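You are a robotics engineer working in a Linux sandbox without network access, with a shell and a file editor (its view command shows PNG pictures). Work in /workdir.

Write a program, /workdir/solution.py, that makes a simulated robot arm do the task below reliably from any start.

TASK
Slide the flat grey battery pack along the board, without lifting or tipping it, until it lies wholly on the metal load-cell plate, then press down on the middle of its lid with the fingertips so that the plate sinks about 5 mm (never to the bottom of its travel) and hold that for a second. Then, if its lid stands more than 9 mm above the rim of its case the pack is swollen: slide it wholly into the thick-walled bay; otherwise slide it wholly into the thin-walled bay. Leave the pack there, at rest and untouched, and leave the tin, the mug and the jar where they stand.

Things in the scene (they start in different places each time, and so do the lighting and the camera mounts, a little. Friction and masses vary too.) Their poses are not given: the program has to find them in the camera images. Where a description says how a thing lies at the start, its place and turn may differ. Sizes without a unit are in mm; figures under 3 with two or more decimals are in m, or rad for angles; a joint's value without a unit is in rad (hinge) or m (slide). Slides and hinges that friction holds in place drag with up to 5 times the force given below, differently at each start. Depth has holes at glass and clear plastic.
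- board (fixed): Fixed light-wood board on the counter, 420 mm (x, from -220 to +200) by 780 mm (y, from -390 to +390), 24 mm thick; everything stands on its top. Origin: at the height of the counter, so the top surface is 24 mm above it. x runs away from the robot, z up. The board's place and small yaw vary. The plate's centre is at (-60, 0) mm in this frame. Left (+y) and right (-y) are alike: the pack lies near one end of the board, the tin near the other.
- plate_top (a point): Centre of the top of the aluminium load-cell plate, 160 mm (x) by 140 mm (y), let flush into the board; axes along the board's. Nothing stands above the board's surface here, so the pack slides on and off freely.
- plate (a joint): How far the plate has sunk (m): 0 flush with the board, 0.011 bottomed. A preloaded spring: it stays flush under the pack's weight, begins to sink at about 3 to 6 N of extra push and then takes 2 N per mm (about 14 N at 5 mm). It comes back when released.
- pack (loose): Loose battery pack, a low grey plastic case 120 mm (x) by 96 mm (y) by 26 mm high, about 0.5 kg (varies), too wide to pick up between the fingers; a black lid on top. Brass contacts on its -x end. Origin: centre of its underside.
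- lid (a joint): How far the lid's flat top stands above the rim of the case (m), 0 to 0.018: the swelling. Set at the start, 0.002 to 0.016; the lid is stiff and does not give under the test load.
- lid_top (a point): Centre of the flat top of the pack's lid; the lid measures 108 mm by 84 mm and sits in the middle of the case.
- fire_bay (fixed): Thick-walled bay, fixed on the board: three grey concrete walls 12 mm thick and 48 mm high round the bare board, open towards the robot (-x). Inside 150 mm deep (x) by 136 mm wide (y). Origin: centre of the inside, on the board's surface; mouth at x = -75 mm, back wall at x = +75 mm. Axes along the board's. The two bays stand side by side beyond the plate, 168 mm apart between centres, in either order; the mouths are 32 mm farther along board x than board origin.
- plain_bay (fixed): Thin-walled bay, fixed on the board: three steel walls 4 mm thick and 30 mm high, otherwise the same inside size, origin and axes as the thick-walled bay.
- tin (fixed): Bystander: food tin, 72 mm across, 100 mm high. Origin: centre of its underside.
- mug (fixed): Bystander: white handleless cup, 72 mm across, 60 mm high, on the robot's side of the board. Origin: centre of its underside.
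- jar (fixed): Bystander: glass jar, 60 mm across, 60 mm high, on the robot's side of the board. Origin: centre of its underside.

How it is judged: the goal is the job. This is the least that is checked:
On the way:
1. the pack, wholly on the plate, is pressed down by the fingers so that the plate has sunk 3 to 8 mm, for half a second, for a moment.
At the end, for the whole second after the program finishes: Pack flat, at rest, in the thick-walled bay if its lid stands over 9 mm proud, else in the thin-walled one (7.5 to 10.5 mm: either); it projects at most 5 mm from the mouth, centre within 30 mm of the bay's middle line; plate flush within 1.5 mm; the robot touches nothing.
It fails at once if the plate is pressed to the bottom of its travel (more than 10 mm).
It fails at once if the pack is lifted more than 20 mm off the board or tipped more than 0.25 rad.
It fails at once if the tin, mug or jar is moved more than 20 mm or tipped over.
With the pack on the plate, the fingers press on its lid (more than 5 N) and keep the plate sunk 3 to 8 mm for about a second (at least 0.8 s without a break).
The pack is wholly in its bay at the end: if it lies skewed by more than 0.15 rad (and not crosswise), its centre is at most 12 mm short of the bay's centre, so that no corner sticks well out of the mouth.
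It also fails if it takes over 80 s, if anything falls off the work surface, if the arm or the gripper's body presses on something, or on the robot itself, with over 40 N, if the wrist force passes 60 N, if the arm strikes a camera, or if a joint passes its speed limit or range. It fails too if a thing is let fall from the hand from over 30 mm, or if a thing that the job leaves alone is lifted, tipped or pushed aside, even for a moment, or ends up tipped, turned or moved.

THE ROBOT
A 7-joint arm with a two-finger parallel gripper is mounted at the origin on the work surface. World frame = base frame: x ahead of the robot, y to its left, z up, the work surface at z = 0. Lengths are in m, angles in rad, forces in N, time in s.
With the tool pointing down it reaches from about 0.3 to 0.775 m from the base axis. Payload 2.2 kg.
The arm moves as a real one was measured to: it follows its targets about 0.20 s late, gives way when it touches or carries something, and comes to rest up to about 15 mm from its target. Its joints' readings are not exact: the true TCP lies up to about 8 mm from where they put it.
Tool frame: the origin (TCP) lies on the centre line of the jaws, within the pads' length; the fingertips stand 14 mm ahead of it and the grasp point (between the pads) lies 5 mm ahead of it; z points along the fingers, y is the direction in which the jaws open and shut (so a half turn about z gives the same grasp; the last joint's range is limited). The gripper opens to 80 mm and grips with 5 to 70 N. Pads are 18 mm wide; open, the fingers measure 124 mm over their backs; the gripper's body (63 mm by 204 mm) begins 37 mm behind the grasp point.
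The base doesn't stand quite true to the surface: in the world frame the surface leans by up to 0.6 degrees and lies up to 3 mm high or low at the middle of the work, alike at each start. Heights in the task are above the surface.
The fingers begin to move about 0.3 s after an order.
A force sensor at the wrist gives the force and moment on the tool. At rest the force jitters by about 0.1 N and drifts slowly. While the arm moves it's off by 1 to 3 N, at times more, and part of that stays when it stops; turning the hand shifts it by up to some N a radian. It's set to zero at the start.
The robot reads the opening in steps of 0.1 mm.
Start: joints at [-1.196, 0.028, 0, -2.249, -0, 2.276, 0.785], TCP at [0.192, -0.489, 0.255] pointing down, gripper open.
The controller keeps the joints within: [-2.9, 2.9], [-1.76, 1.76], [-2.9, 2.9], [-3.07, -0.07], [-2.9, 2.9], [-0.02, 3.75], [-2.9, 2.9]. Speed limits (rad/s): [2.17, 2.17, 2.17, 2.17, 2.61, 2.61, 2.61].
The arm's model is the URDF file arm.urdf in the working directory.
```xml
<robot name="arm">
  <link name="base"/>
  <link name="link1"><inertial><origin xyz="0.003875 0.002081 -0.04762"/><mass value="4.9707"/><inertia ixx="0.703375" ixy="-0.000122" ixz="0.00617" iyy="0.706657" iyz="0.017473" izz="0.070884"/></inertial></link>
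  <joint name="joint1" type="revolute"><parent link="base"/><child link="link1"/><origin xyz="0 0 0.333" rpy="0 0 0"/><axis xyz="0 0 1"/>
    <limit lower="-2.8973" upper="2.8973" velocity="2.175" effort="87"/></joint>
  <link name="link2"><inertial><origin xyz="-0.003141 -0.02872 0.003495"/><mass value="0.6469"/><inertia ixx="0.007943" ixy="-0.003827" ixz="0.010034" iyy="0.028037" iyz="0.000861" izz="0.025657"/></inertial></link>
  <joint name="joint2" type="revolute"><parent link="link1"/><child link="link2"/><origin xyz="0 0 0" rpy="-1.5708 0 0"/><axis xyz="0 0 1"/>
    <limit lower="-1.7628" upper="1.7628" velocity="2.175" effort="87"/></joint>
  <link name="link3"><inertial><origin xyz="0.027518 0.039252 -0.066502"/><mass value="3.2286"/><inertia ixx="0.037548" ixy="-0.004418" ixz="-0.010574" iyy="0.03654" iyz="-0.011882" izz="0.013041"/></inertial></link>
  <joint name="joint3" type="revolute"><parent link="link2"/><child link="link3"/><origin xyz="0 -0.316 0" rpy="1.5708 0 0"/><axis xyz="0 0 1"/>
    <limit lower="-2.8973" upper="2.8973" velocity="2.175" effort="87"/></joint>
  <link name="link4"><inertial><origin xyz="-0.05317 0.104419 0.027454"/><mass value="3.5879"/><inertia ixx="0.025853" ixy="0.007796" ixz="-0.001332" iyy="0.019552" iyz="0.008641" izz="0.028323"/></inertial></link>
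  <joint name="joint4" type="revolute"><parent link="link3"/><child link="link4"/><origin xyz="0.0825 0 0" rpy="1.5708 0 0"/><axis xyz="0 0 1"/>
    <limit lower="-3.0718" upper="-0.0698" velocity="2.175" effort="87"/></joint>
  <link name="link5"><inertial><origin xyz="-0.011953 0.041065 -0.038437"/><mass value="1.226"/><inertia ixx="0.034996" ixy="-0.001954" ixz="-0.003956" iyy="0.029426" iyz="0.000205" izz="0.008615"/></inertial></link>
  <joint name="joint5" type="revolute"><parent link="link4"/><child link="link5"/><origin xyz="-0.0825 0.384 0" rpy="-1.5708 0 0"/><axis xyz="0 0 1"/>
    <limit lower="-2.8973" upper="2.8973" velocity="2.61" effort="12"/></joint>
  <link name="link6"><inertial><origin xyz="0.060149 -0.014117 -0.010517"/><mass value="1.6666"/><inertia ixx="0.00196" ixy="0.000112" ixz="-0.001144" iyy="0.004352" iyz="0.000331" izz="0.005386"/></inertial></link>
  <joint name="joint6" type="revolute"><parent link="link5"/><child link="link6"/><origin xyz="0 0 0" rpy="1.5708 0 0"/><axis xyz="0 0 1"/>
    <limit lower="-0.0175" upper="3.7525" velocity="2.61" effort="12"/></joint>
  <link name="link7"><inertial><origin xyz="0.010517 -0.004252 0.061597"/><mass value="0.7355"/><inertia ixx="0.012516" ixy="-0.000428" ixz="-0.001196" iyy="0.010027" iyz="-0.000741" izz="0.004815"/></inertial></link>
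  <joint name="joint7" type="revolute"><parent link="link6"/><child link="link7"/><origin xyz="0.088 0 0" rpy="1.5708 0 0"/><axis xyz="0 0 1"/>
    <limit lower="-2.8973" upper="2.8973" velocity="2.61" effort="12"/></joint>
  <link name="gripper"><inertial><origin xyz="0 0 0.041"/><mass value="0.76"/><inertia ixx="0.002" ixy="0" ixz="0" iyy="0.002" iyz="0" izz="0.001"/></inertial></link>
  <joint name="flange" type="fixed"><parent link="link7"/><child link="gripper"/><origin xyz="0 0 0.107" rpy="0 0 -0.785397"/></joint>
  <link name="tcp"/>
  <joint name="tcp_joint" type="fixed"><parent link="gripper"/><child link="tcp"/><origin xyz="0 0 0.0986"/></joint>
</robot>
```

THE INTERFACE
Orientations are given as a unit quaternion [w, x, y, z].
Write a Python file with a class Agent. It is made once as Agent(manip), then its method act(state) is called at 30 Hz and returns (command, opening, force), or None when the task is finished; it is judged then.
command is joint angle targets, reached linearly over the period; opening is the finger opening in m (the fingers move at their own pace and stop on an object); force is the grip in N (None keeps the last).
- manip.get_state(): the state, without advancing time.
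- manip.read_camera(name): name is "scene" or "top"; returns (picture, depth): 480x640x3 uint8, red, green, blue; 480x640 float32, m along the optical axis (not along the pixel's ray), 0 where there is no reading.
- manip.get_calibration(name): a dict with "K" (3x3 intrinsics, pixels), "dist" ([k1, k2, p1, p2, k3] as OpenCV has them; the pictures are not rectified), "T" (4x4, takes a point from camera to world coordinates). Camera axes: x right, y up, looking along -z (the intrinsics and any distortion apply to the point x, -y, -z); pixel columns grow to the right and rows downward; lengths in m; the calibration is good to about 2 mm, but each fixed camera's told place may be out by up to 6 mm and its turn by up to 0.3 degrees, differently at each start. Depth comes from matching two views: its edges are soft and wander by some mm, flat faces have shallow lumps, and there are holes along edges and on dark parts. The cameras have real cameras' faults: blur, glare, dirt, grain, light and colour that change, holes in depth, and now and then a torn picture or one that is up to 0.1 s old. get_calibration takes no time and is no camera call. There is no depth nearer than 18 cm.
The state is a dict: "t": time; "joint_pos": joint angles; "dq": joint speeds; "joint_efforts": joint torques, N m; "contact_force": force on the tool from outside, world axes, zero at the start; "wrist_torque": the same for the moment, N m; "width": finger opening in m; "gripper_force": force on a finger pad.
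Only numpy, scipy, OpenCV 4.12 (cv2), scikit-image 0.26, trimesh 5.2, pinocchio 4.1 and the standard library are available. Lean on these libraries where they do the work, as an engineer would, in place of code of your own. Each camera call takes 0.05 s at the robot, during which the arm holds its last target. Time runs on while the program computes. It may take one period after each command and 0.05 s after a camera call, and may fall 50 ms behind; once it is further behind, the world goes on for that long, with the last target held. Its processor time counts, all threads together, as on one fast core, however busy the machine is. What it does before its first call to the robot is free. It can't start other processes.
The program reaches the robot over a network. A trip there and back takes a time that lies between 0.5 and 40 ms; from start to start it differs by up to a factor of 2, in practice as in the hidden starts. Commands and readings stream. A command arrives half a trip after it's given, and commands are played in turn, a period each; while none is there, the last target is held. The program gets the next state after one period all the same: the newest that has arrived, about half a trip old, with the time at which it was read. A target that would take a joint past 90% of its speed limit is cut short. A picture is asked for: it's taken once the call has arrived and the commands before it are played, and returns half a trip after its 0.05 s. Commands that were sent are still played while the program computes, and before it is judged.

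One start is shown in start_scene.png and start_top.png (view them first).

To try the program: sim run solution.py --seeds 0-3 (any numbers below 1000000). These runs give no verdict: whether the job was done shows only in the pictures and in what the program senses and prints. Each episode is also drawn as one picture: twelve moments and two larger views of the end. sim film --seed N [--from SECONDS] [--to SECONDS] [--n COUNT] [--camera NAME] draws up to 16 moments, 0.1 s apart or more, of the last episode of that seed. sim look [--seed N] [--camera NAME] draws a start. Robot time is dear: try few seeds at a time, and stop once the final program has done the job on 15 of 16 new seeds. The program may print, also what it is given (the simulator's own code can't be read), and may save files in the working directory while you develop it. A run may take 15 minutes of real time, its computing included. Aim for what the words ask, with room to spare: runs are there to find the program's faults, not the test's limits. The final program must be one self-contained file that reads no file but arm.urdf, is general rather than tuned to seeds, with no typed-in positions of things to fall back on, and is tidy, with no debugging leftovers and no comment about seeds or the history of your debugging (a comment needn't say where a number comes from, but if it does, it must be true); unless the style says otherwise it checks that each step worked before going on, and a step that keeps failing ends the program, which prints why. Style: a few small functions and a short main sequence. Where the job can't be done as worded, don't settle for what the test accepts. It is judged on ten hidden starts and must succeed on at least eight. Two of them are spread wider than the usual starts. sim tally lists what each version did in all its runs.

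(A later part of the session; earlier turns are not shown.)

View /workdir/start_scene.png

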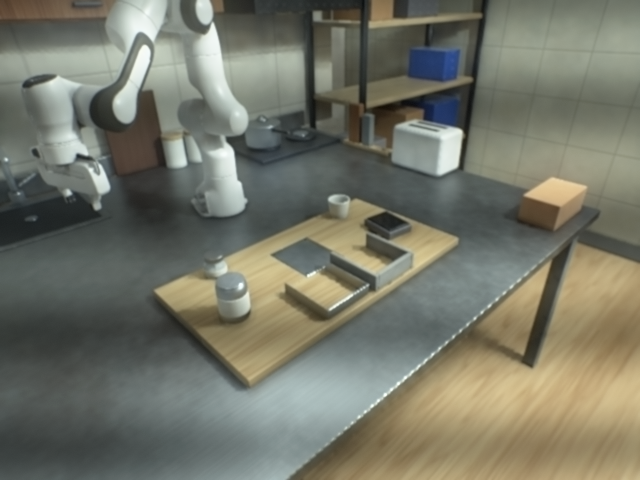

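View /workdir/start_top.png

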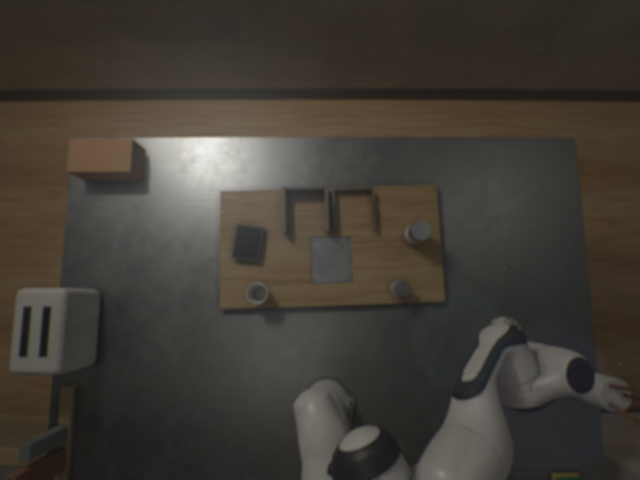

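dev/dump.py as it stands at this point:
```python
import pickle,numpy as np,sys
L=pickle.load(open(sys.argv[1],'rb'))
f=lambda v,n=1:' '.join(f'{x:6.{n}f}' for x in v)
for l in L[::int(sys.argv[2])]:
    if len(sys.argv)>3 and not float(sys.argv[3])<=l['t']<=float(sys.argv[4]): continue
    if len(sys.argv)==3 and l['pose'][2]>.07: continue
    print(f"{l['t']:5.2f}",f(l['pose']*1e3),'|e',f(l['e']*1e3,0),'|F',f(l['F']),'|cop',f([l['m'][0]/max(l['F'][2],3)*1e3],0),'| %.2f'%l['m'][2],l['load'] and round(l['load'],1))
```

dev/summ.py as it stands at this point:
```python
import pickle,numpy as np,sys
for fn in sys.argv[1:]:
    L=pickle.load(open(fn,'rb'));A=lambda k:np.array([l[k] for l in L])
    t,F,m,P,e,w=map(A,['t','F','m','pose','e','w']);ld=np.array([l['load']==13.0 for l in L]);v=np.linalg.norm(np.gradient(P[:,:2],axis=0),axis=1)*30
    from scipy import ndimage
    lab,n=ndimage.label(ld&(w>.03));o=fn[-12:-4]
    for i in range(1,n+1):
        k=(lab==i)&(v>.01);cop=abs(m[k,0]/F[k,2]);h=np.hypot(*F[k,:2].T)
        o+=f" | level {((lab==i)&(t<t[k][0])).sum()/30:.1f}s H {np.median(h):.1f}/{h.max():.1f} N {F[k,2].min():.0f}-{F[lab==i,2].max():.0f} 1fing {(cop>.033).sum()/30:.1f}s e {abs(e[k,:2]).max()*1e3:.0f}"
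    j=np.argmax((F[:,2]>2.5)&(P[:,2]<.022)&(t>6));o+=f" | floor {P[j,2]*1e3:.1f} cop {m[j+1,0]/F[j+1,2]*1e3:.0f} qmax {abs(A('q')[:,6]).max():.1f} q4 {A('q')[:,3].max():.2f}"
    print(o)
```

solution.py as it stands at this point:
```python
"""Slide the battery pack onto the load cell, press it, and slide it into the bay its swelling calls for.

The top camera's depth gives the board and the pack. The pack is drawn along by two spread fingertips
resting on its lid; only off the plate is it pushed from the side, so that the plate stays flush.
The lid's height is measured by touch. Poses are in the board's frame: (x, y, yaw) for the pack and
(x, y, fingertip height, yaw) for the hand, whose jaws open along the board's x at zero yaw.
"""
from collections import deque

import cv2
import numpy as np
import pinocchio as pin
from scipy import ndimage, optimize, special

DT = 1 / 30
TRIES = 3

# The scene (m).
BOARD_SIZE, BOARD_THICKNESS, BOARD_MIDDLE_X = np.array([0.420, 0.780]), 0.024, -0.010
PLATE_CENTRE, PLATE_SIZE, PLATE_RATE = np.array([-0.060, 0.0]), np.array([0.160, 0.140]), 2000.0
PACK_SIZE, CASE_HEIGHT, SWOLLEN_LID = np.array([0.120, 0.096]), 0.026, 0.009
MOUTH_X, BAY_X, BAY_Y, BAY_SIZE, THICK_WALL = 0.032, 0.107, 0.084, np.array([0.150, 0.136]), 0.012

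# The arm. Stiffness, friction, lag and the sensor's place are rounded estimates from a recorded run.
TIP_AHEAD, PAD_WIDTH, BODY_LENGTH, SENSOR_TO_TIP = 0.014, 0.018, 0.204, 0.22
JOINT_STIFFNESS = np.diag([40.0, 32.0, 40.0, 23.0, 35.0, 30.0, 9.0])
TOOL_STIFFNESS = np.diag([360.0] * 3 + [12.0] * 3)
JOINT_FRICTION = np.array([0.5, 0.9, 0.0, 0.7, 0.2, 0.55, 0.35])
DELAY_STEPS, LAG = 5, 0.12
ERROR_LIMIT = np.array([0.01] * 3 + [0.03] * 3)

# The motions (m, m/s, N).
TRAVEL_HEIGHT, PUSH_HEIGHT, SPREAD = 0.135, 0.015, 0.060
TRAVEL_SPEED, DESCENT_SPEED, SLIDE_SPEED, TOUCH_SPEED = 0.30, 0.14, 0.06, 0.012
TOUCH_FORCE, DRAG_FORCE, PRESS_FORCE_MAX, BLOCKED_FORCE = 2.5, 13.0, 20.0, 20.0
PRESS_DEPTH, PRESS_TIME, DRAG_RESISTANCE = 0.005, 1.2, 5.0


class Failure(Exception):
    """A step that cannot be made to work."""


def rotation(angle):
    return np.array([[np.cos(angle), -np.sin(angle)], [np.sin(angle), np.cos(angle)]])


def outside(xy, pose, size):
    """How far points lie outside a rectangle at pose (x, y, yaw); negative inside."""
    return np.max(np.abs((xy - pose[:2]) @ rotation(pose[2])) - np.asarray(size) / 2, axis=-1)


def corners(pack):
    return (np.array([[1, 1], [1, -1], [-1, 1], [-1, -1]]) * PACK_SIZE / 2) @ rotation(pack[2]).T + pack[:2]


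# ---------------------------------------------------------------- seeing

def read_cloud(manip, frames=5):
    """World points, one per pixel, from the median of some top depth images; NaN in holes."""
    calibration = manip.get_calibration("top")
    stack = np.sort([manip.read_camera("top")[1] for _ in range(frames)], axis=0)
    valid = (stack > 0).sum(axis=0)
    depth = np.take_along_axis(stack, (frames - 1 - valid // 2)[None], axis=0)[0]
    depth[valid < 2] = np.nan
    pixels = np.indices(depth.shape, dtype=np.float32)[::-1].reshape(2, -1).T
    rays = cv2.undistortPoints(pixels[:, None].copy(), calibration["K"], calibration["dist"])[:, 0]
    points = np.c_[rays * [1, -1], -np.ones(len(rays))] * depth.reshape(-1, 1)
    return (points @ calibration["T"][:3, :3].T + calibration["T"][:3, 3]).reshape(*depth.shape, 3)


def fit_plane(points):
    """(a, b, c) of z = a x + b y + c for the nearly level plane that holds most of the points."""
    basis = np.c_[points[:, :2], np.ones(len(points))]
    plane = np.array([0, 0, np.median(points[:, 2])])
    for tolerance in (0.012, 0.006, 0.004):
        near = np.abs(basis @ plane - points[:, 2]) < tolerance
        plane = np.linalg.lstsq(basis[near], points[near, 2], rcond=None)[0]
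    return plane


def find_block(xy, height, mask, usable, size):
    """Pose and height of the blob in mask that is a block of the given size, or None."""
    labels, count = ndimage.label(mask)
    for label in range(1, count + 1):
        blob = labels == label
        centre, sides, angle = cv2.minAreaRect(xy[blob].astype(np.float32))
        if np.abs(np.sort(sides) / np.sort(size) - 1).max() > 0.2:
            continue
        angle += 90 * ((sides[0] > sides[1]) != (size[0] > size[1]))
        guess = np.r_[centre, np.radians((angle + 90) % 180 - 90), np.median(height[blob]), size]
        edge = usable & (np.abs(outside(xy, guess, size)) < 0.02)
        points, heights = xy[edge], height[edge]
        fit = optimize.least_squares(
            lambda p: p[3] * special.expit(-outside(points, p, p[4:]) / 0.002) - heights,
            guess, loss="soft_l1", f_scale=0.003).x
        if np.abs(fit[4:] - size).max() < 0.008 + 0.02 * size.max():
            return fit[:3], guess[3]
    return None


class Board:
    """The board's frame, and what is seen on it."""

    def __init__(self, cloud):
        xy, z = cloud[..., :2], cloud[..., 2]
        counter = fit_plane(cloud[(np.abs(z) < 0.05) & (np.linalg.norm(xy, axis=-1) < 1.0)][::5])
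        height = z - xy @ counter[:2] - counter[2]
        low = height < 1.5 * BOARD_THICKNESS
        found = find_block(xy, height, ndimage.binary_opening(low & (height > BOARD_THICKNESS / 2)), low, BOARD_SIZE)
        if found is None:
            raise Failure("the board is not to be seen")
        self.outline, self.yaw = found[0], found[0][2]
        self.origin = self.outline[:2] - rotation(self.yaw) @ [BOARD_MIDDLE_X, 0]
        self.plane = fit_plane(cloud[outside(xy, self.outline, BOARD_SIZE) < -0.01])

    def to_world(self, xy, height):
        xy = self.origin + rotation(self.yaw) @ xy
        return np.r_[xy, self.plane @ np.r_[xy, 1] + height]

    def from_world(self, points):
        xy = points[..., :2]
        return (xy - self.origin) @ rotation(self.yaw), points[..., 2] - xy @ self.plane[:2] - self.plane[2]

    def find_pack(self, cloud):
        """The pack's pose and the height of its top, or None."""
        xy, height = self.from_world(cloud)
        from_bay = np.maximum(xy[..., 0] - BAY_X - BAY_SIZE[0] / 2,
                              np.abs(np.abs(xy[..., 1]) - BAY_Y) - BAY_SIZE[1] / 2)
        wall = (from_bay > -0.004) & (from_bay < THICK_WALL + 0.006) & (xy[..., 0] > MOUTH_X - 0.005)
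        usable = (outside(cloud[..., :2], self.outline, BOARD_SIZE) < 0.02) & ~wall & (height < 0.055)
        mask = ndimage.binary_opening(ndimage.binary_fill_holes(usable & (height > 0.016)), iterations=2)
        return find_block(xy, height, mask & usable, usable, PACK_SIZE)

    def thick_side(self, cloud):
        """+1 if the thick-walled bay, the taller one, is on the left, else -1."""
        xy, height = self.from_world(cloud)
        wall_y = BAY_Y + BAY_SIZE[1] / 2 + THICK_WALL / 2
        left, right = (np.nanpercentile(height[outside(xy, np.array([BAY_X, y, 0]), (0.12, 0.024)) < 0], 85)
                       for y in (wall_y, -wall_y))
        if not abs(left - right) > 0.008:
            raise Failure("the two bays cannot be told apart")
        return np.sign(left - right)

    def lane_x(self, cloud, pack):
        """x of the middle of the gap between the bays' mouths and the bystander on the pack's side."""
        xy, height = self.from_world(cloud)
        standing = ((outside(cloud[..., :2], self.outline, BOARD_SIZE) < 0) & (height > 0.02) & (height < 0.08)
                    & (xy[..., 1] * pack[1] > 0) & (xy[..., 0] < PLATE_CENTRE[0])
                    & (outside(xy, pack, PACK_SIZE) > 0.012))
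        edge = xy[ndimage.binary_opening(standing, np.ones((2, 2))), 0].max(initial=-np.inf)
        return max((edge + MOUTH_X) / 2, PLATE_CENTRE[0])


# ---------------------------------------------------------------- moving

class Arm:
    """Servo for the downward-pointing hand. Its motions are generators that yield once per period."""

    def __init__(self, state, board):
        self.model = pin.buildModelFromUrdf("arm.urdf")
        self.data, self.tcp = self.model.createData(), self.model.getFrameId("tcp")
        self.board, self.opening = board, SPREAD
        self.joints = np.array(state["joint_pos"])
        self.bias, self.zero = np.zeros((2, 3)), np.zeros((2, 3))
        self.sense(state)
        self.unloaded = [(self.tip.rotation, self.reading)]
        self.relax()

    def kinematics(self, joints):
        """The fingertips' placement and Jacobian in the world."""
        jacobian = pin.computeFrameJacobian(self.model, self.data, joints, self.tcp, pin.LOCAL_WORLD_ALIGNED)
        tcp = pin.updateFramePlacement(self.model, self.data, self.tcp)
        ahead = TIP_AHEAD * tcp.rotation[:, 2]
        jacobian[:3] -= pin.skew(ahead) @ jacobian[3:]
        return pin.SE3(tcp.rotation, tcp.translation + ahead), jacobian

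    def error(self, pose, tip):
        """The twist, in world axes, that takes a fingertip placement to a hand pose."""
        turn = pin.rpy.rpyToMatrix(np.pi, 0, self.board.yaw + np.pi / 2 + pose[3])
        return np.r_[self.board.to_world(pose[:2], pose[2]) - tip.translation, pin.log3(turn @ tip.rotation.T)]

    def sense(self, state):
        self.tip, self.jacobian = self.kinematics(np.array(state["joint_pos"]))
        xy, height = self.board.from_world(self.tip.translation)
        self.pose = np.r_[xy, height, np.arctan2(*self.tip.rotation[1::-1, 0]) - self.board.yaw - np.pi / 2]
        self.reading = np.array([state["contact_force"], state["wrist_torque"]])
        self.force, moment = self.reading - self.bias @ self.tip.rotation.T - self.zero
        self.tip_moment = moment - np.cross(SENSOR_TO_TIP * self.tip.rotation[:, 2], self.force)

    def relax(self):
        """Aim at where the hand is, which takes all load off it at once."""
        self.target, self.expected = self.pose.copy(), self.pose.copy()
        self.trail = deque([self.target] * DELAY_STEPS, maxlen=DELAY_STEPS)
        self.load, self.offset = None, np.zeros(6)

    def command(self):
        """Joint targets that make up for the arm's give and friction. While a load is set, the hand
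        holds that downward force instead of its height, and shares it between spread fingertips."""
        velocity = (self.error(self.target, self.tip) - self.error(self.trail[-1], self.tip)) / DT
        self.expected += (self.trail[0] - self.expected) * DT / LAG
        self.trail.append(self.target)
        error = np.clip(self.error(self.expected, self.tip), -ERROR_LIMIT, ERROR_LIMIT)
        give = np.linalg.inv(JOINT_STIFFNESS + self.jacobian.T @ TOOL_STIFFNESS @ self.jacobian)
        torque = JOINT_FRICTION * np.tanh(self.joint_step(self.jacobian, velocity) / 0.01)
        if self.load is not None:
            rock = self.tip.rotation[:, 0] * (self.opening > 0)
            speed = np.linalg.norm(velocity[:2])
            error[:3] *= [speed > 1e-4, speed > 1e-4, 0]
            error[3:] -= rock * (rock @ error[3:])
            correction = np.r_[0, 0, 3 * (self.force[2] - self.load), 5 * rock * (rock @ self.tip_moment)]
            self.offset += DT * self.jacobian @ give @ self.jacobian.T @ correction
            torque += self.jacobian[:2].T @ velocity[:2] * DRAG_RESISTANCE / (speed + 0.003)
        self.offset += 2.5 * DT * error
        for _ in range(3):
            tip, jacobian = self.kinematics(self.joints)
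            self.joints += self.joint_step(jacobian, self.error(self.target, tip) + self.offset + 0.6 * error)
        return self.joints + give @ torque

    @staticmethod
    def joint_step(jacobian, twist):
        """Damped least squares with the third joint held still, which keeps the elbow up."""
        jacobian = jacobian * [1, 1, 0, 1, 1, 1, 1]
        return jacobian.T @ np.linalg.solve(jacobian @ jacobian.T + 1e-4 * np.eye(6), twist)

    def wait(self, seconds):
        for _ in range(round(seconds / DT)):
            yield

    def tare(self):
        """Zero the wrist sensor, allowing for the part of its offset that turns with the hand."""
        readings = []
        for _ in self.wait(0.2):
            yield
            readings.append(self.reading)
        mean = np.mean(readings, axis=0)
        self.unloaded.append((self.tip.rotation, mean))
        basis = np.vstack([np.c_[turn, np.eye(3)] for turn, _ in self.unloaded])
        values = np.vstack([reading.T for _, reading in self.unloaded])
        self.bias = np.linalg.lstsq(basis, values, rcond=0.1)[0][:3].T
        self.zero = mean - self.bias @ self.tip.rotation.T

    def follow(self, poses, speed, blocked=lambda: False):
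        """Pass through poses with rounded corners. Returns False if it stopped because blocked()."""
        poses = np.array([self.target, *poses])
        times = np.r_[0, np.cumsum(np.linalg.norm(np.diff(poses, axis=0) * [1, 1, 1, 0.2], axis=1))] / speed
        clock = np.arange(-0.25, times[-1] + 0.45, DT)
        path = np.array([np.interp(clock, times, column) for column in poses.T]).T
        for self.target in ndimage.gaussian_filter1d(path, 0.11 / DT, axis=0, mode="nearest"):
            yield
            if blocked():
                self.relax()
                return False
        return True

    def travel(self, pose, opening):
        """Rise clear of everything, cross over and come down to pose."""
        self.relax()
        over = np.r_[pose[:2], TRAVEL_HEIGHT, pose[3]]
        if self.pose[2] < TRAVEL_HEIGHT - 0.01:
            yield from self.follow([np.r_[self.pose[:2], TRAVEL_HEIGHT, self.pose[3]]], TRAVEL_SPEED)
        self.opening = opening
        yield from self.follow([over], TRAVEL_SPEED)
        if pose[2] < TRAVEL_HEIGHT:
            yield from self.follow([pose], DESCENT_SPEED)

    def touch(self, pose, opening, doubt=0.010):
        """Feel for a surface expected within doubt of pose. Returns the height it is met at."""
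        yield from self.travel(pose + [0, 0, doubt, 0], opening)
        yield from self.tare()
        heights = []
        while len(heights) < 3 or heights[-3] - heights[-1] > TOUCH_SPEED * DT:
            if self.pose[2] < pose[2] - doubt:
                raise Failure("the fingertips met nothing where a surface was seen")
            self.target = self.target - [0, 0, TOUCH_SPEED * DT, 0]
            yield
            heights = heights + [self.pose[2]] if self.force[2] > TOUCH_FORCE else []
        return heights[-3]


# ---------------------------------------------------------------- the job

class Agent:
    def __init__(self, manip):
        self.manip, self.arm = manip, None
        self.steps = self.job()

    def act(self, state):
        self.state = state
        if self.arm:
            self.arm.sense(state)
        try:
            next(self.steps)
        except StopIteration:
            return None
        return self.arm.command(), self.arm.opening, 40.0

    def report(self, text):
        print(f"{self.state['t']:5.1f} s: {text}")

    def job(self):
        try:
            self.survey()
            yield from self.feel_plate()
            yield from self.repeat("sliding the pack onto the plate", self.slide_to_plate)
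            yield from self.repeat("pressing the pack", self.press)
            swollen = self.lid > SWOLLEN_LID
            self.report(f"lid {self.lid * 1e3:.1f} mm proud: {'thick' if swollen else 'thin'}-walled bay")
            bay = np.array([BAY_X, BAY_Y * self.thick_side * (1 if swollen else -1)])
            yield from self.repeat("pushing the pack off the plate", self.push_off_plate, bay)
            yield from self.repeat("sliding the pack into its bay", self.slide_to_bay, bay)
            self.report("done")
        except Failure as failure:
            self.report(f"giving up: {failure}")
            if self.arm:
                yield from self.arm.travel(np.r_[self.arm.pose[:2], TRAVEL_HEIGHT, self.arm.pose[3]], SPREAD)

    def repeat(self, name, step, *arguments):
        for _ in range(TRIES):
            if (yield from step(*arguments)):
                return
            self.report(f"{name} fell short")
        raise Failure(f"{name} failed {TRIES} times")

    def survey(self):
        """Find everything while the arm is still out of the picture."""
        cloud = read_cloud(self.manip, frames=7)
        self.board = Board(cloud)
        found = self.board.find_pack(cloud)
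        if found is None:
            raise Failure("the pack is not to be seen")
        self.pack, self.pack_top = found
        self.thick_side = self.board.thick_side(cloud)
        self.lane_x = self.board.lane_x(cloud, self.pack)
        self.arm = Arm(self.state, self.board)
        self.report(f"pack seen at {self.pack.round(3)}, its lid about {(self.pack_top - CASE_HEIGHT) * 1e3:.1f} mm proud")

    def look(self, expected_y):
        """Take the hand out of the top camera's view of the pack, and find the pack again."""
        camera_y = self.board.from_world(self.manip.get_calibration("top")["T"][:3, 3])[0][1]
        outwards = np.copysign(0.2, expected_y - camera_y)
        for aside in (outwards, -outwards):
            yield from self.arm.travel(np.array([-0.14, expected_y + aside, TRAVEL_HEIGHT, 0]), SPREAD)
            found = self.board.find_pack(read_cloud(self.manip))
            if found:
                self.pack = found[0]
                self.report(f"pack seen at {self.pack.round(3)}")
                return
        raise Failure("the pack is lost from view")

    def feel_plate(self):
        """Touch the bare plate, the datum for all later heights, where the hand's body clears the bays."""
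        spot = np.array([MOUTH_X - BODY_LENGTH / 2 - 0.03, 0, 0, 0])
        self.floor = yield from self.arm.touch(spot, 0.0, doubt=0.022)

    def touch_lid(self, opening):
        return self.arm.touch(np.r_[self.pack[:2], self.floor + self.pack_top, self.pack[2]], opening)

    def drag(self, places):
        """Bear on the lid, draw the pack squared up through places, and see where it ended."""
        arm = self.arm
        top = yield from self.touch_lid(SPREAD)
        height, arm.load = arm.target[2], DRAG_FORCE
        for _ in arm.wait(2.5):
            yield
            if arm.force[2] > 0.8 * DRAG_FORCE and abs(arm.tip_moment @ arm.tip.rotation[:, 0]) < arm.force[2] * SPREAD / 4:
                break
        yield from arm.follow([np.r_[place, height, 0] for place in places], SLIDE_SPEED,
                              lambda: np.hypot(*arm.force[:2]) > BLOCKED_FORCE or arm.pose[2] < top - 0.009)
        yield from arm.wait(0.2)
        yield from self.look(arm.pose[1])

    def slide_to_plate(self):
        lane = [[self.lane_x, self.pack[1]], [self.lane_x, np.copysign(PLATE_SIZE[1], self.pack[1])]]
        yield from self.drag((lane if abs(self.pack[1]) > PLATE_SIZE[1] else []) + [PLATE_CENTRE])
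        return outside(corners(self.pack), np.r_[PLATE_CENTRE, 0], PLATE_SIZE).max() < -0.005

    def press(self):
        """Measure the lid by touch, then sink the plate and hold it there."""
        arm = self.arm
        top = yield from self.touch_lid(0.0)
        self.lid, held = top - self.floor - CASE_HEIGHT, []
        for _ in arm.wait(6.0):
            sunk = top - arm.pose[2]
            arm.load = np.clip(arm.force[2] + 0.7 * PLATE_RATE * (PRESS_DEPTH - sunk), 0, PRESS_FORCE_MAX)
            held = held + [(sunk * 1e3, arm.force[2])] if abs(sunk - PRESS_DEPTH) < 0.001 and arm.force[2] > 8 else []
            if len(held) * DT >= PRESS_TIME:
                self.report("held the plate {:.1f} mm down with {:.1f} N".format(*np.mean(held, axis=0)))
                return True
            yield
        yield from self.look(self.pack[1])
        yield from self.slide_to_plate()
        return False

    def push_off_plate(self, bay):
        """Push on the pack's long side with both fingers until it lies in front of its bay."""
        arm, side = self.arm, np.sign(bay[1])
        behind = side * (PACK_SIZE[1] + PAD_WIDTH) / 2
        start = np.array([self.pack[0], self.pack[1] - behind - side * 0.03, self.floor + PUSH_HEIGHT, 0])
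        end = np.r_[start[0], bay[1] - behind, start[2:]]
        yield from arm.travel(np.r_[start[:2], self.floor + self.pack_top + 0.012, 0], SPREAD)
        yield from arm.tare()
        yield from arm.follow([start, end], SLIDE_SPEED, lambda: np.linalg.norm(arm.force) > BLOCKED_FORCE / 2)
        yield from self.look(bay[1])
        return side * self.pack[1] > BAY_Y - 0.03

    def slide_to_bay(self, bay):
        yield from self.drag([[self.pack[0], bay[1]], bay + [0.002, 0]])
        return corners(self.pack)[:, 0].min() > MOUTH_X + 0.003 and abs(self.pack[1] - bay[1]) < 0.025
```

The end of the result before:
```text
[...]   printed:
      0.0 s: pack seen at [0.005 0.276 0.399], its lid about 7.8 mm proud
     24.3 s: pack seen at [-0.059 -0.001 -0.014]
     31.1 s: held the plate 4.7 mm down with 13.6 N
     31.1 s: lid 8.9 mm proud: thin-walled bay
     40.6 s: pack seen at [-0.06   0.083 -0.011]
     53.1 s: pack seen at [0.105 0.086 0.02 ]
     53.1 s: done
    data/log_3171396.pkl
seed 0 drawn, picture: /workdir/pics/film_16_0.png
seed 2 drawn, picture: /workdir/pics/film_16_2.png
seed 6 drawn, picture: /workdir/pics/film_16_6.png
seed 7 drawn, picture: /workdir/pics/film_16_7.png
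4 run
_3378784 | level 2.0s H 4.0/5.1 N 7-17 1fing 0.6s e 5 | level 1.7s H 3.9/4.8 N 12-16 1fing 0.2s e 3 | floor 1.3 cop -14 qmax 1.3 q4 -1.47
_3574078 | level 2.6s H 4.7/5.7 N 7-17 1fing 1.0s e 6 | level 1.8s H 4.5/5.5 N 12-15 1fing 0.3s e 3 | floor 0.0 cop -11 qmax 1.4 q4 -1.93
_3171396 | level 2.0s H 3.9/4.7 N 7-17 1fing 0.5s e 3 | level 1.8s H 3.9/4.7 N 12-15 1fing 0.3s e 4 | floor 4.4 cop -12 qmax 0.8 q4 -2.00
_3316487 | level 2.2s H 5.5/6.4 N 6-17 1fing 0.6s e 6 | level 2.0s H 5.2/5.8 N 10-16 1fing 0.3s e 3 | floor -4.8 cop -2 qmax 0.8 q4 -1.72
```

```bash
cd /workdir; python dev/dump.py data/log_3316487.pkl 3 13.2 18.6; python dev/dump.py data/log_3316487.pkl 3 21.2 22.8;echo; python dev/dump.py data/log_3574078.pkl 3 13.2 18.8
```

```text
13.22   18.8  272.1   30.2  388.5 |e      0      0      2     -0     -0     -1 |F   -0.1    0.1   -0.3 |cop      0 | -0.01 None
13.32   18.8  272.1   29.4  388.5 |e      0      0      1     -0     -1     -1 |F   -0.0    0.2   -0.2 |cop      9 | -0.01 None
13.43   19.2  272.3   29.4  388.5 |e     -0      0      0     -0      0     -1 |F   -0.0    0.0    0.1 |cop     -2 | -0.00 None
13.53   19.4  272.4   29.3  388.5 |e     -0     -0     -1     -1      1     -1 |F    0.1    0.2    0.2 |cop      7 | 0.01 None
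13.62   19.3  272.4   28.3  388.5 |e     -0     -0     -1     -1      1     -1 |F   -0.0   -0.1    0.3 |cop     -0 | -0.00 None
13.72   19.2  272.4   27.0  388.6 |e     -0     -0     -1     -1      1     -1 |F   -3.9   -1.9    6.4 |cop    -47 | -0.00 None
13.82   19.3  272.4   27.1  388.6 |e     -0     -0     -2     -1      1     -1 |F   -2.0   -1.1    3.2 |cop    -30 | 0.01 13.0
13.93   19.3  272.4   27.1  388.6 |e     -0     -0     -4     -1      1     -1 |F   -2.0   -0.9    3.4 |cop    -13 | 0.00 13.0
14.03   19.3  272.4   27.0  388.6 |e     -0     -0     -4     -1      1     -1 |F   -2.5   -1.1    5.7 |cop    -33 | 0.01 13.0
14.12   19.2  272.4   26.8  388.6 |e     -0     -0     -4     -1      1     -1 |F   -2.9   -1.5    8.1 |cop    -35 | 0.03 13.0
14.22   19.2  272.4   26.7  388.6 |e     -0     -0     -4     -1      1     -1 |F   -3.1   -1.6   10.1 |cop    -35 | 0.02 13.0
14.32   19.2  272.4   26.7  388.6 |e     -0      0     -4     -1      0     -1 |F   -3.3   -1.5   10.9 |cop    -36 | 0.02 13.0
14.43   19.2  272.4   26.6  388.6 |e     -0      0     -4     -1      0     -1 |F   -3.3   -1.6   11.5 |cop    -34 | 0.00 13.0
14.53   19.2  272.4   26.6  388.6 |e     -0      0     -4     -1      0     -1 |F   -3.5   -1.5   11.7 |cop    -36 | 0.01 13.0
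14.62   19.2  272.4   26.6  388.6 |e     -0      0     -4     -1      1     -1 |F   -4.1   -1.9   12.3 |cop    -35 | 0.02 13.0
14.72   19.2  272.4   26.6  388.6 |e     -0     -0     -4     -1      1     -1 |F   -4.7   -2.3   12.6 |cop    -35 | 0.02 13.0
14.82   19.2  272.4   26.6  388.6 |e     -0     -0     -4     -1      1     -1 |F   -5.4   -2.6   12.8 |cop    -35 | 0.03 13.0
14.93   19.6  272.6   26.5  388.6 |e     -1     -0     -4     -2      3     -1 |F   -5.2   -2.2   12.6 |cop    -40 | 0.02 13.0
15.03   20.2  273.0   26.4  388.7 |e     -1     -1     -4     -3      6     -1 |F   -5.0   -2.3   12.3 |cop    -39 | 0.02 13.0
15.12   20.8  273.4   26.3  388.7 |e     -2     -1     -4     -5      9     -1 |F   -4.9   -2.0   12.4 |cop    -34 | 0.01 13.0
15.22   21.4  273.7   26.2  388.8 |e     -2     -1     -4     -6     12     -1 |F   -4.7   -2.1   12.2 |cop    -32 | -0.00 13.0
15.32   21.9  274.1   26.1  388.8 |e     -3     -2     -4     -7     15     -1 |F   -4.9   -2.0   12.7 |cop    -26 | 0.01 13.0
15.43   22.2  274.2   26.1  388.8 |e     -3     -2     -4     -8     16     -1 |F   -4.7   -2.2   12.6 |cop    -14 | 0.01 13.0
15.53   22.3  274.3   26.1  388.9 |e     -3     -2     -4     -8     17     -1 |F   -4.7   -2.3   12.8 |cop     -9 | -0.01 13.0
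15.62   22.2  274.3   26.0  389.0 |e     -3     -2     -4     -9     18     -1 |F   -4.1   -3.2   16.6 |cop      6 | -0.01 13.0
15.72   22.1  274.4   26.1  389.2 |e     -3     -2     -4    -11     23     -2 |F    0.5   -2.4   15.2 |cop     45 | -0.08 13.0
15.82   22.0  274.5   26.3  388.6 |e     -4     -2     -4    -14     29     -5 |F    3.1   -2.6   13.6 |cop     48 | -0.17 13.0
15.93   21.8  274.3   26.5  380.8 |e     -5     -2     -4    -17     34     -5 |F    5.2   -1.7   13.4 |cop     53 | -0.18 13.0
16.02   20.0  274.5   26.6  364.1 |e     -6     -2     -4    -18     37     -3 |F    5.9   -1.8   13.7 |cop     55 | -0.13 13.0
16.12   15.7  275.3   26.5  342.7 |e     -5     -3     -4    -18     36     -0 |F    5.6   -1.3   13.4 |cop     49 | -0.11 13.0
16.23    9.6  276.0   26.3  320.3 |e     -3     -3     -4    -16     32      1 |F    5.7   -1.3   13.6 |cop     49 | -0.07 13.0
16.32    3.1  276.2   26.1  298.0 |e     -0     -4     -4    -14     28      2 |F    5.9   -0.3   14.0 |cop     53 | -0.07 13.0
16.43   -2.6  275.8   25.9  276.0 |e      1     -4     -3    -12     24      2 |F    5.6    0.2   13.3 |cop     50 | -0.06 13.0
16.52   -7.0  275.2   25.9  254.2 |e      2     -3     -3    -11     20      1 |F    5.4   -0.1   12.9 |cop     27 | -0.07 13.0
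16.62  -10.5  274.7   25.8  232.6 |e      1     -2     -3    -10     19      1 |F    5.0    0.9   13.0 |cop     12 | -0.09 13.0
16.73  -13.8  274.2   25.8  210.7 |e      0     -2     -3     -9     19      1 |F    4.8   -0.1   13.1 |cop     -2 | -0.07 13.0
16.82  -17.3  273.8   25.8  188.5 |e     -0     -1     -3     -8     19      1 |F    4.9    0.1   13.7 |cop     -3 | -0.09 13.0
16.93  -21.1  273.4   25.8  166.1 |e     -0     -1     -3     -7     19      1 |F    5.2   -0.1   14.1 |cop      1 | -0.06 13.0
17.02  -25.2  273.2   25.8  143.8 |e     -0     -1     -3     -5     19      1 |F    6.0    0.1   13.1 |cop     14 | -0.06 13.0
17.12  -29.5  272.9   25.8  121.7 |e      0     -1     -3     -5     19      1 |F    5.0    0.4   12.6 |cop     -5 | -0.07 13.0
17.23  -33.8  272.8   25.8   99.7 |e      0     -0     -3     -4     19      1 |F    5.2    0.4   12.9 |cop     -3 | -0.05 13.0
17.32  -37.8  272.6   25.8   77.8 |e      0     -0     -3     -3     19      0 |F    5.3    0.5   13.1 |cop     -0 | -0.07 13.0
17.43  -41.7  272.3   25.8   56.0 |e      0     -0     -3     -3     19      0 |F    5.2    0.7   12.7 |cop     -2 | -0.08 13.0
17.52  -45.0  271.3   25.8   35.0 |e     -0      1     -3     -2     19      1 |F    4.2    3.1   12.7 |cop     -7 | -0.06 13.0
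17.62  -47.1  269.3   25.8   18.0 |e     -1      1     -3     -3     20      1 |F    3.6    3.9   13.2 |cop      4 | 0.00 13.0
17.73  -48.5  266.4   25.8   14.6 |e     -2      1     -3     -3     20     -6 |F    2.2    5.0   12.8 |cop      4 | 0.03 13.0
17.82  -49.7  262.6   25.8   10.1 |e     -1      0     -3     -3     19     -7 |F    2.0    5.9   13.3 |cop      4 | 0.01 13.0
17.93  -50.8  257.7   25.8    3.9 |e     -1     -0     -3     -2     19     -3 |F    0.9    5.5   13.3 |cop    -11 | 0.02 13.0
18.02  -51.7  251.9   25.8   -3.6 |e      0     -1     -3     -2     18      4 |F    0.6    4.9   13.7 |cop    -12 | 0.03 13.0
18.12  -52.2  245.5   25.8   -7.6 |e      1     -0     -3     -1     18      8 |F    0.6    5.7   13.3 |cop     -8 | 0.04 13.0
18.23  -52.4  238.9   25.8   -7.0 |e      1      1     -3      0     18      7 |F    0.9    5.2   13.1 |cop      2 | 0.05 13.0
18.32  -52.4  232.5   25.8   -5.1 |e      1      1     -3      1     18      5 |F    0.7    5.4   13.4 |cop     -0 | 0.03 13.0
18.43  -52.3  226.4   25.8   -3.7 |e      1      1     -3      1     18      4 |F    0.1    5.5   13.3 |cop     -9 | 0.03 13.0
18.52  -52.2  220.7   25.8   -2.8 |e      1      1     -3      1     18      3 |F    0.4    6.1   11.9 |cop     -1 | 0.03 13.0
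21.23  -56.7   58.5   25.7    1.8 |e      0      1     -3      5     17     -2 |F   -0.4    5.7   13.2 |cop    -14 | 0.03 13.0
21.32  -57.1   52.4   25.7    2.0 |e      0      1     -3      5     17     -2 |F    0.5    5.6   13.3 |cop      4 | 0.02 13.0
21.43  -57.4   46.6   25.7    2.4 |e      0      1     -3      5     17     -2 |F    0.6    5.3   13.2 |cop      8 | 0.04 13.0
21.52  -57.8   40.8   25.7    2.8 |e      0      1     -3      6     17     -3 |F    0.8    5.4   12.8 |cop      9 | 0.02 13.0
21.62  -58.2   35.0   25.6    3.1 |e      0      1     -3      6     17     -3 |F    0.1    5.6   12.9 |cop     -3 | 0.02 13.0
21.73  -58.6   28.9   25.5    3.2 |e      0      1     -3      6     16     -3 |F    0.3    5.1   13.5 |cop     -0 | 0.02 13.0
21.82  -58.9   22.8   25.4    3.2 |e      0      1     -3      6     16     -3 |F    1.3    4.0   11.2 |cop     16 | 0.06 13.0
21.93  -60.8   14.8   23.7    3.5 |e      2      3     -1      7     13     -4 |F    1.3    3.1    8.3 |cop    -24 | -0.08 13.0
22.02  -61.8    7.5   22.5    4.3 |e      3      4      0      7     13     -4 |F    0.8    2.8   10.4 |cop    -23 | -0.06 13.0
22.12  -61.9    3.0   22.2    4.3 |e      3      4      0      7     12     -4 |F    0.1    3.6   10.7 |cop    -29 | -0.10 13.0
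22.23  -61.8    1.8   22.1    4.9 |e      2      1      0      5     12     -5 |F    0.2    3.5   10.7 |cop    -30 | -0.09 13.0
22.32  -61.9    1.9   22.0    4.1 |e      2     -1      1      5     12     -4 |F    0.7    2.7   11.1 |cop    -30 | -0.08 13.0
22.43  -61.9    2.0   21.8    3.3 |e      2     -2      1      4     12     -3 |F    0.2    1.6   11.3 |cop    -33 | -0.02 13.0
22.52  -61.8    2.0   21.6    2.1 |e      2     -2      1      4     12     -2 |F   -0.1    1.4   11.7 |cop    -32 | -0.02 13.0
22.62  -61.8    2.1   21.4    1.1 |e      0      0      0      3     12     -0 |F   -0.7    1.2   12.1 |cop    -30 | -0.06 None
22.73  -61.7    2.1   21.3    0.5 |e     -0     -0      0      3     12      1 |F   -1.2    1.4   11.9 |cop    -35 | -0.08 None

13.28   38.7  288.5   38.6 -368.3 |e     -0     -0     -3     -2      1      2 |F   -1.3   -0.6    3.1 |cop    -42 | 0.03 13.0
13.38   38.6  288.5   38.6 -368.3 |e     -0     -0     -4     -2      1      2 |F   -1.4   -0.7    4.6 |cop    -34 | 0.04 13.0
13.47   38.6  288.5   38.4 -368.3 |e     -0     -0     -4     -2      0      2 |F   -2.0   -0.9    7.5 |cop    -39 | 0.04 13.0
13.57   38.5  288.4   38.3 -368.3 |e     -0     -0     -4     -2      0      2 |F   -2.1   -0.9    9.4 |cop    -37 | 0.04 13.0
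13.68   38.5  288.4   38.3 -368.4 |e     -0     -0     -4     -1      0      2 |F   -2.2   -1.2   10.7 |cop    -35 | 0.07 13.0
13.78   38.5  288.4   38.3 -368.4 |e     -0     -0     -4     -1      0      2 |F   -2.4   -1.2   11.6 |cop    -35 | 0.05 13.0
13.88   38.5  288.4   38.2 -368.4 |e     -0     -0     -4     -1      0      2 |F   -2.4   -1.3   11.8 |cop    -37 | 0.06 13.0
13.97   38.5  288.4   38.2 -368.4 |e     -0     -0     -4     -1      0      2 |F   -2.5   -1.3   12.0 |cop    -36 | 0.08 13.0
14.07   38.5  288.4   38.2 -368.4 |e     -0     -0     -4     -1      0      2 |F   -2.6   -1.4   12.1 |cop    -38 | 0.07 13.0
14.18   38.5  288.4   38.2 -368.5 |e     -0     -0     -4     -1      0      2 |F   -2.9   -1.4   12.5 |cop    -35 | 0.08 13.0
14.28   38.5  288.5   38.2 -368.9 |e     -0     -0     -4     -2      0      3 |F   -3.4   -1.7   12.6 |cop    -35 | 0.09 13.0
14.38   38.6  288.5   38.2 -369.1 |e     -0     -0     -4     -1      0      3 |F   -3.8   -1.9   12.8 |cop    -32 | 0.10 13.0
14.47   38.6  288.5   38.2 -368.5 |e     -0     -0     -4     -1      1      2 |F   -4.2   -1.8   12.8 |cop    -34 | 0.10 13.0
14.57   38.6  288.5   38.2 -367.8 |e     -0     -0     -4      1      2      1 |F   -4.2   -1.8   12.3 |cop    -36 | 0.11 13.0
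14.68   39.1  288.7   38.1 -366.6 |e     -1     -0     -4      1      5      0 |F   -4.0   -1.7   12.6 |cop    -31 | 0.10 13.0
14.78   39.6  288.9   38.0 -365.5 |e     -1     -1     -4      1      7     -1 |F   -4.2   -1.5   12.5 |cop    -36 | 0.08 13.0
14.88   39.9  289.0   37.9 -364.8 |e     -1     -1     -4      2     10     -2 |F   -4.1   -1.4   12.5 |cop    -30 | 0.08 13.0
14.97   40.2  289.2   37.8 -364.4 |e     -2     -1     -4      3     12     -2 |F   -4.3   -1.1   12.6 |cop    -36 | 0.09 13.0
15.07   40.6  289.3   37.7 -364.0 |e     -2     -1     -4      4     14     -2 |F   -4.1   -1.3   12.5 |cop    -30 | 0.05 13.0
15.18   40.9  289.4   37.7 -363.6 |e     -2     -1     -4      5     17     -3 |F   -4.2   -1.1   12.5 |cop    -25 | 0.02 13.0
15.28   41.0  289.4   37.7 -363.3 |e     -3     -1     -4      6     17     -3 |F   -4.3   -1.1   12.6 |cop    -13 | 0.03 13.0
15.38   41.0  289.4   37.6 -363.4 |e     -3     -1     -4      7     18     -3 |F   -4.0   -1.1   13.0 |cop     -5 | 0.02 13.0
15.47   40.9  289.5   37.5 -362.8 |e     -2     -1     -4      7     19     -4 |F   -3.8   -1.8   16.6 |cop      4 | 0.07 13.0
15.57   40.8  289.5   37.5 -362.5 |e     -3     -1     -4      4     25     -3 |F    0.4   -1.4   14.4 |cop     37 | 0.01 13.0
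15.68   40.7  289.6   37.7 -360.7 |e     -3     -1     -4      2     30     -2 |F    3.2   -1.5   13.4 |cop     51 | -0.00 13.0
15.78   40.5  289.8   37.8 -356.9 |e     -5     -1     -4      2     35      1 |F    5.1   -1.1   13.5 |cop     54 | 0.04 13.0
15.88   38.4  290.3   37.8 -351.0 |e     -6     -2     -4      3     36      7 |F    5.4   -1.2   13.3 |cop     57 | 0.05 13.0
15.97   33.7  291.0   37.8 -337.7 |e     -5     -3     -4      4     35      9 |F    5.3   -0.2   14.2 |cop     49 | 0.04 13.0
16.07   27.2  291.6   37.7 -318.7 |e     -3     -3     -4      5     31      7 |F    4.5    0.3   14.6 |cop     37 | 0.05 13.0
16.18   20.4  291.8   37.5 -298.3 |e     -1     -3     -4      6     28      5 |F    4.5   -0.1   13.8 |cop     45 | 0.05 13.0
16.27   14.3  291.4   37.4 -278.5 |e      0     -3     -3      8     24      3 |F    4.9    0.1   12.7 |cop     58 | 0.06 13.0
16.38    9.1  290.6   37.4 -259.1 |e      1     -2     -3      8     22      2 |F    4.6    0.8   13.1 |cop     41 | 0.06 13.0
16.48    4.7  289.9   37.3 -239.7 |e      1     -2     -3      9     21      1 |F    5.2    0.8   13.5 |cop     38 | 0.03 13.0
16.57    0.4  289.2   37.3 -220.5 |e      0     -1     -3      9     21     -0 |F    5.6    0.9   13.4 |cop     38 | 0.03 13.0
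16.68   -4.0  288.7   37.3 -201.6 |e     -0     -0     -3      9     20     -1 |F    5.4    0.7   13.8 |cop     30 | 0.04 13.0
16.77   -8.8  288.3   37.3 -182.9 |e     -0      0     -3      9     19     -1 |F    5.2   -0.0   13.5 |cop     22 | 0.04 13.0
16.88  -13.9  288.0   37.3 -164.1 |e      0      0     -3      9     19     -2 |F    5.2    1.0   14.2 |cop     14 | 0.04 13.0
16.98  -18.8  287.9   37.3 -145.4 |e      0      0     -3      9     18     -2 |F    4.4   -0.5   13.8 |cop      3 | 0.03 13.0
17.07  -23.7  287.8   37.3 -126.7 |e      1      0     -3      8     18     -2 |F    4.3   -0.1   13.9 |cop     -1 | 0.03 13.0
17.18  -28.5  287.8   37.3 -108.6 |e      1      0     -3      7     18     -2 |F    4.5   -0.1   13.2 |cop      2 | 0.05 13.0
17.27  -33.2  287.9   37.2  -90.8 |e      0      0     -3      6     18     -2 |F    4.5    0.2   13.2 |cop      0 | 0.06 13.0
17.38  -37.8  288.0   37.2  -72.9 |e      0      0     -3      5     18     -1 |F    4.4    0.4   13.1 |cop     -4 | 0.04 13.0
17.48  -42.5  288.0   37.2  -55.0 |e      0      0     -3      4     18     -1 |F    5.0    0.3   12.5 |cop      7 | 0.04 13.0
17.57  -46.9  287.6   37.2  -38.1 |e      0      0     -3      3     19     -0 |F    5.1    0.9   12.7 |cop     13 | 0.03 13.0
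17.68  -50.4  285.9   37.2  -24.6 |e     -0      1     -3      1     19      2 |F    3.1    2.8   12.1 |cop     -9 | 0.02 13.0
17.77  -52.5  283.4   37.2  -14.8 |e     -1      2     -3     -0     19      4 |F    2.8    4.0   13.0 |cop      9 | 0.01 13.0
17.88  -53.9  280.1   37.2   -8.1 |e     -2      1     -3     -1     19      3 |F    2.4    4.8   13.4 |cop     14 | -0.00 13.0
17.98  -55.1  275.9   37.2   -4.0 |e     -1      0     -3     -0     18      2 |F    1.0    4.6   13.5 |cop     -5 | -0.00 13.0
18.07  -56.1  270.5   37.1   -2.0 |e     -0     -0     -3     -0     18      1 |F    1.0    4.6   13.6 |cop     -1 | -0.01 13.0
18.18  -56.8  264.3   37.1   -1.4 |e      0      0     -3      0     17      1 |F    0.5    4.0   13.2 |cop     -6 | -0.01 13.0
18.27  -57.1  257.7   37.1   -1.4 |e      1      1     -3      0     17      1 |F    0.3    4.5   12.9 |cop    -11 | -0.01 13.0
18.38  -57.2  251.2   37.1   -1.5 |e      1      1     -3      1     17      2 |F   -0.2    4.5   12.7 |cop    -17 | -0.01 13.0
18.48  -57.1  245.3   37.0   -1.4 |e      0      1     -3      1     17      1 |F    0.1    4.9   13.1 |cop     -7 | -0.01 13.0
18.57  -57.1  239.8   37.0   -1.0 |e      0      1     -3      0     18      1 |F    0.3    4.8   12.8 |cop     -1 | -0.01 13.0
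18.68  -57.0  234.3   37.0   -0.7 |e      0      0     -3      0     18      1 |F    0.3    4.4   13.2 |cop      1 | 0.01 13.0
18.77  -57.0  228.6   37.0   -0.6 |e      0      0     -3      1     18      1 |F    0.4    5.0   13.6 |cop      5 | 0.00 13.0
```

```bash
cd /workdir; python - <<'E'
s=open('solution.py').read()
def rep(a,b):
    global s
    assert s.count(a)==1,a
    s=s.replace(a,b)
rep('''            error[:3] *= [speed > 1e-4, speed > 1e-4, 0]
''','''            by_force = np.array([speed < 1e-4, speed < 1e-4, True])
            error[:3] *= ~by_force
''')
rep('''            correction = np.r_[0, 0, 3 * (self.force[2] - self.load), 5 * rock * (rock @ self.tip_moment)]
''','''            correction = np.r_[3 * by_force * (self.force - [0, 0, self.load]), 5 * rock * (rock @ self.tip_moment)]
''')
rep('''        holds that downward force instead of its height, and shares it between spread fingertips."""''',
'''        holds that downward force instead of its height, shares it between spread fingertips and,
        unless it is moving, sheds any sideways force."""''')
rep("for _ in arm.wait(2.5):","for _ in arm.wait(3.5):")
open('solution.py','w').write(s)
E
rm data/log_*; cat solution.py dev/tail.py > dev/logged.py; sim run dev/logged.py --seeds 2,6,8 ; python dev/summ.py $(ls -tr data/log_*);python dev/dump.py data/log_3316487.pkl 4 13.6 18.6
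```

```text
seed 2: ran (66.45 s, 0.88 s of it while the program computed)
  peaks (forces smoothed over 0.04 s; joint_speed as a share of its limit): {'wrist_N': 16.86, 'joint_speed': 0.43}
  printed:
      0.0 s: pack seen at [0.019 0.272 0.388], its lid about 3.7 mm proud
     25.6 s: pack seen at [-0.062  0.01  -0.155]
     25.6 s: sliding the pack onto the plate fell short
     35.8 s: pack seen at [-0.06   0.001 -0.024]
     42.6 s: held the plate 4.7 mm down with 12.4 N
     42.6 s: lid 4.8 mm proud: thin-walled bay
     52.1 s: pack seen at [-0.058  0.088 -0.023]
     64.7 s: pack seen at [ 0.106  0.085 -0.005]
     64.7 s: done
    data/log_3316487.pkl
seed 6: ran (55.79 s, 0.57 s of it while the program computed)
  peaks (forces smoothed over 0.04 s; joint_speed as a share of its limit): {'wrist_N': 17.01, 'joint_speed': 0.46}
  printed:
      0.0 s: pack seen at [ 0.038  0.288 -0.366], its lid about 9.1 mm proud
     25.6 s: pack seen at [-0.058  0.009 -0.099]
     32.4 s: held the plate 4.7 mm down with 13.7 N
     32.4 s: lid 10.3 mm proud: thick-walled bay
     41.8 s: pack seen at [-0.062  0.084 -0.028]
     54.0 s: pack seen at [ 0.106  0.087 -0.02 ]
     54.0 s: done
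    data/log_3574078.pkl
seed 8: ran (54.33 s, 0.52 s of it while the program computed)
  peaks (forces smoothed over 0.04 s; joint_speed as a share of its limit): {'wrist_N': 17.09, 'joint_speed': 0.47}
  printed:
      0.0 s: pack seen at [-0.009  0.289 -0.21 ], its lid about 10.2 mm proud
     24.3 s: pack seen at [-0.06   0.003  0.021]
     31.2 s: held the plate 4.7 mm down with 13.7 N
     31.2 s: lid 10.6 mm proud: thick-walled bay
     40.4 s: pack seen at [-0.058  0.082 -0.025]
     52.6 s: pack seen at [ 0.107  0.085 -0.001]
     52.6 s: done
    data/log_3522267.pkl
seed 2 drawn, picture: /workdir/pics/film_19_2.png
seed 6 drawn, picture: /workdir/pics/film_19_6.png
seed 8 drawn, picture: /workdir/pics/film_19_8.png
3 run
_3574078 | level 2.6s H 4.7/5.5 N 6-16 1fing 0.5s e 3 | level 1.8s H 4.7/5.3 N 11-17 1fing 0.0s e 3 | floor 0.0 cop -14 qmax 1.4 q4 -1.93
_3522267 | level 2.1s H 4.0/4.9 N 8-16 1fing 0.2s e 4 | level 1.5s H 3.7/4.6 N 9-17 1fing 0.1s e 2 | floor -0.3 cop -7 qmax 1.5 q4 -2.00
_3316487 | level 2.4s H 5.4/6.4 N 6-16 1fing 0.3s e 4 | level 2.1s H 3.5/4.1 N 12-13 1fing 0.0s e 1 | level 1.9s H 5.4/6.2 N 11-17 1fing 0.0s e 5 | floor -4.8 cop -18 qmax 1.1 q4 -1.72
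13.61   19.4  272.4   29.1  388.5 |e     -0     -0     -1     -1      1     -1 |F   -0.1   -0.1    0.1 |cop     -5 | 0.00 None
13.74   19.1  272.3   27.3  388.6 |e     -0      0     -1     -1      0     -1 |F   -0.1   -0.2   -0.1 |cop     -9 | 0.02 None
13.88   19.3  272.4   27.1  388.6 |e     -0     -0     -2     -1      1     -1 |F   -2.1   -1.0    3.2 |cop    -30 | 0.02 13.0
14.01   19.3  272.4   27.1  388.6 |e     -0     -0     -4     -1      1     -1 |F   -2.2   -1.1    3.7 |cop    -33 | 0.01 13.0
14.14   19.2  272.4   26.8  388.6 |e     -0     -0     -4     -1      1     -1 |F   -2.7   -1.2    8.2 |cop    -30 | 0.02 13.0
14.28   19.1  272.3   26.7  388.6 |e     -0      0     -4     -1      0     -1 |F   -2.4   -1.2   10.3 |cop    -34 | 0.02 13.0
14.41   19.1  272.3   26.6  388.6 |e     -0      0     -4     -1      0     -1 |F   -1.8   -1.0   11.6 |cop    -33 | 0.01 13.0
14.54   19.0  272.3   26.6  388.6 |e     -0      0     -4     -0      0     -1 |F   -1.6   -0.7   12.0 |cop    -36 | 0.02 13.0
14.68   19.0  272.3   26.5  388.6 |e     -0      0     -4     -0      0     -1 |F   -1.1   -0.5   12.1 |cop    -35 | 0.03 13.0
14.81   19.0  272.3   26.5  388.6 |e     -0      0     -4     -1      1     -1 |F   -2.0   -0.9   13.4 |cop    -34 | 0.00 13.0
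14.94   19.0  272.3   26.4  388.6 |e     -0      0     -4     -1      1     -1 |F   -3.2   -1.6   15.1 |cop    -36 | 0.02 13.0
15.07   19.1  272.3   26.4  388.6 |e     -0      0     -4     -1      2     -1 |F   -4.0   -1.9   16.1 |cop    -34 | 0.02 13.0
15.21   19.0  272.3   26.3  388.6 |e     -0      0     -4     -2      3     -1 |F   -3.0   -1.3   14.7 |cop    -32 | 0.03 13.0
15.34   19.0  272.3   26.3  388.7 |e     -0      0     -4     -3      6     -1 |F   -2.4   -1.1   13.8 |cop    -35 | 0.01 13.0
15.47   19.0  272.3   26.2  388.7 |e     -0      0     -4     -4      8     -1 |F   -2.1   -1.1   13.4 |cop    -35 | 0.01 13.0
15.61   19.0  272.3   26.1  388.7 |e      0      0     -4     -6     11     -1 |F   -1.7   -0.8   13.1 |cop    -34 | 0.03 13.0
15.74   19.0  272.4   26.0  388.8 |e      0     -0     -3     -7     13     -1 |F   -1.4   -0.7   13.0 |cop    -30 | 0.01 13.0
15.88   19.0  272.4   26.0  388.8 |e      0     -0     -3     -8     15     -1 |F   -1.1   -0.5   12.7 |cop    -19 | 0.01 13.0
16.01   18.9  272.4   26.0  388.8 |e      0     -0     -3     -8     16     -1 |F   -0.4   -0.4   12.9 |cop     -9 | 0.00 13.0
16.14   18.8  272.4   26.0  389.0 |e      0     -0     -3     -9     19     -1 |F    3.3   -0.0   12.0 |cop     23 | 0.02 13.0
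16.27   18.1  272.5   26.1  388.6 |e      0     -0     -4    -12     24     -3 |F    5.5   -0.5   12.3 |cop     46 | -0.06 13.0
16.41   14.6  272.5   25.9  378.5 |e      2     -0     -3    -11     22     -3 |F    5.8   -0.7   13.1 |cop     51 | -0.06 13.0
16.54   10.3  272.6   25.9  356.9 |e      3     -0     -3    -10     19     -2 |F    5.2   -1.2   13.2 |cop     17 | -0.07 13.0
16.68    6.0  272.9   25.8  330.1 |e      2     -1     -3     -9     17     -2 |F    4.8   -0.6   13.1 |cop     -1 | -0.10 13.0
16.81    1.6  273.1   25.8  300.8 |e      1     -1     -3     -9     17     -1 |F    5.2   -0.8   13.3 |cop     -0 | -0.09 13.0
16.94   -3.2  273.3   25.8  270.4 |e      1     -1     -3     -9     17     -0 |F    5.2   -0.6   13.7 |cop      0 | -0.07 13.0
17.07   -8.5  273.4   25.8  239.9 |e      1     -1     -3     -9     18      1 |F    5.7    0.1   13.1 |cop      9 | -0.07 13.0
17.21  -14.0  273.4   25.8  210.3 |e      1     -1     -3     -8     18      1 |F    4.7    0.1   12.6 |cop    -10 | -0.05 13.0
17.34  -19.3  273.3   25.8  181.2 |e      1     -1     -3     -6     18      1 |F    5.2    0.6   13.0 |cop     -1 | -0.07 13.0
17.48  -24.4  273.1   25.8  151.9 |e      0     -1     -3     -5     19      0 |F    5.2   -0.6   12.2 |cop     -1 | -0.05 13.0
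17.61  -29.6  272.9   25.8  122.3 |e      0     -1     -3     -4     19      0 |F    5.8   -0.3   13.9 |cop      8 | -0.06 13.0
17.74  -34.9  272.7   25.8   92.7 |e      0     -0     -3     -4     19      0 |F    5.2   -0.9   12.7 |cop     -2 | -0.06 13.0
17.88  -40.2  272.5   25.8   63.2 |e      0     -0     -3     -3     19      0 |F    5.1    0.3   13.2 |cop     -3 | -0.07 13.0
18.01  -44.9  271.3   25.8   35.0 |e     -0      1     -3     -2     19      1 |F    4.2    2.5   13.2 |cop     -5 | -0.05 13.0
18.14  -47.7  268.4   25.8   16.7 |e     -1      1     -3     -3     20     -2 |F    3.1    5.1   12.6 |cop      9 | 0.02 13.0
18.27  -49.4  263.9   25.8   11.8 |e     -1      0     -3     -3     20     -7 |F    2.3    5.8   13.2 |cop     10 | 0.04 13.0
18.41  -50.9  257.6   25.8    4.0 |e     -1     -0     -3     -2     19     -3 |F    1.4    5.8   13.2 |cop     -4 | 0.02 13.0
18.54  -52.0  249.8   25.8   -5.7 |e      0     -0     -3     -1     17      6 |F    0.8    5.9   12.6 |cop    -13 | 0.04 13.0
```

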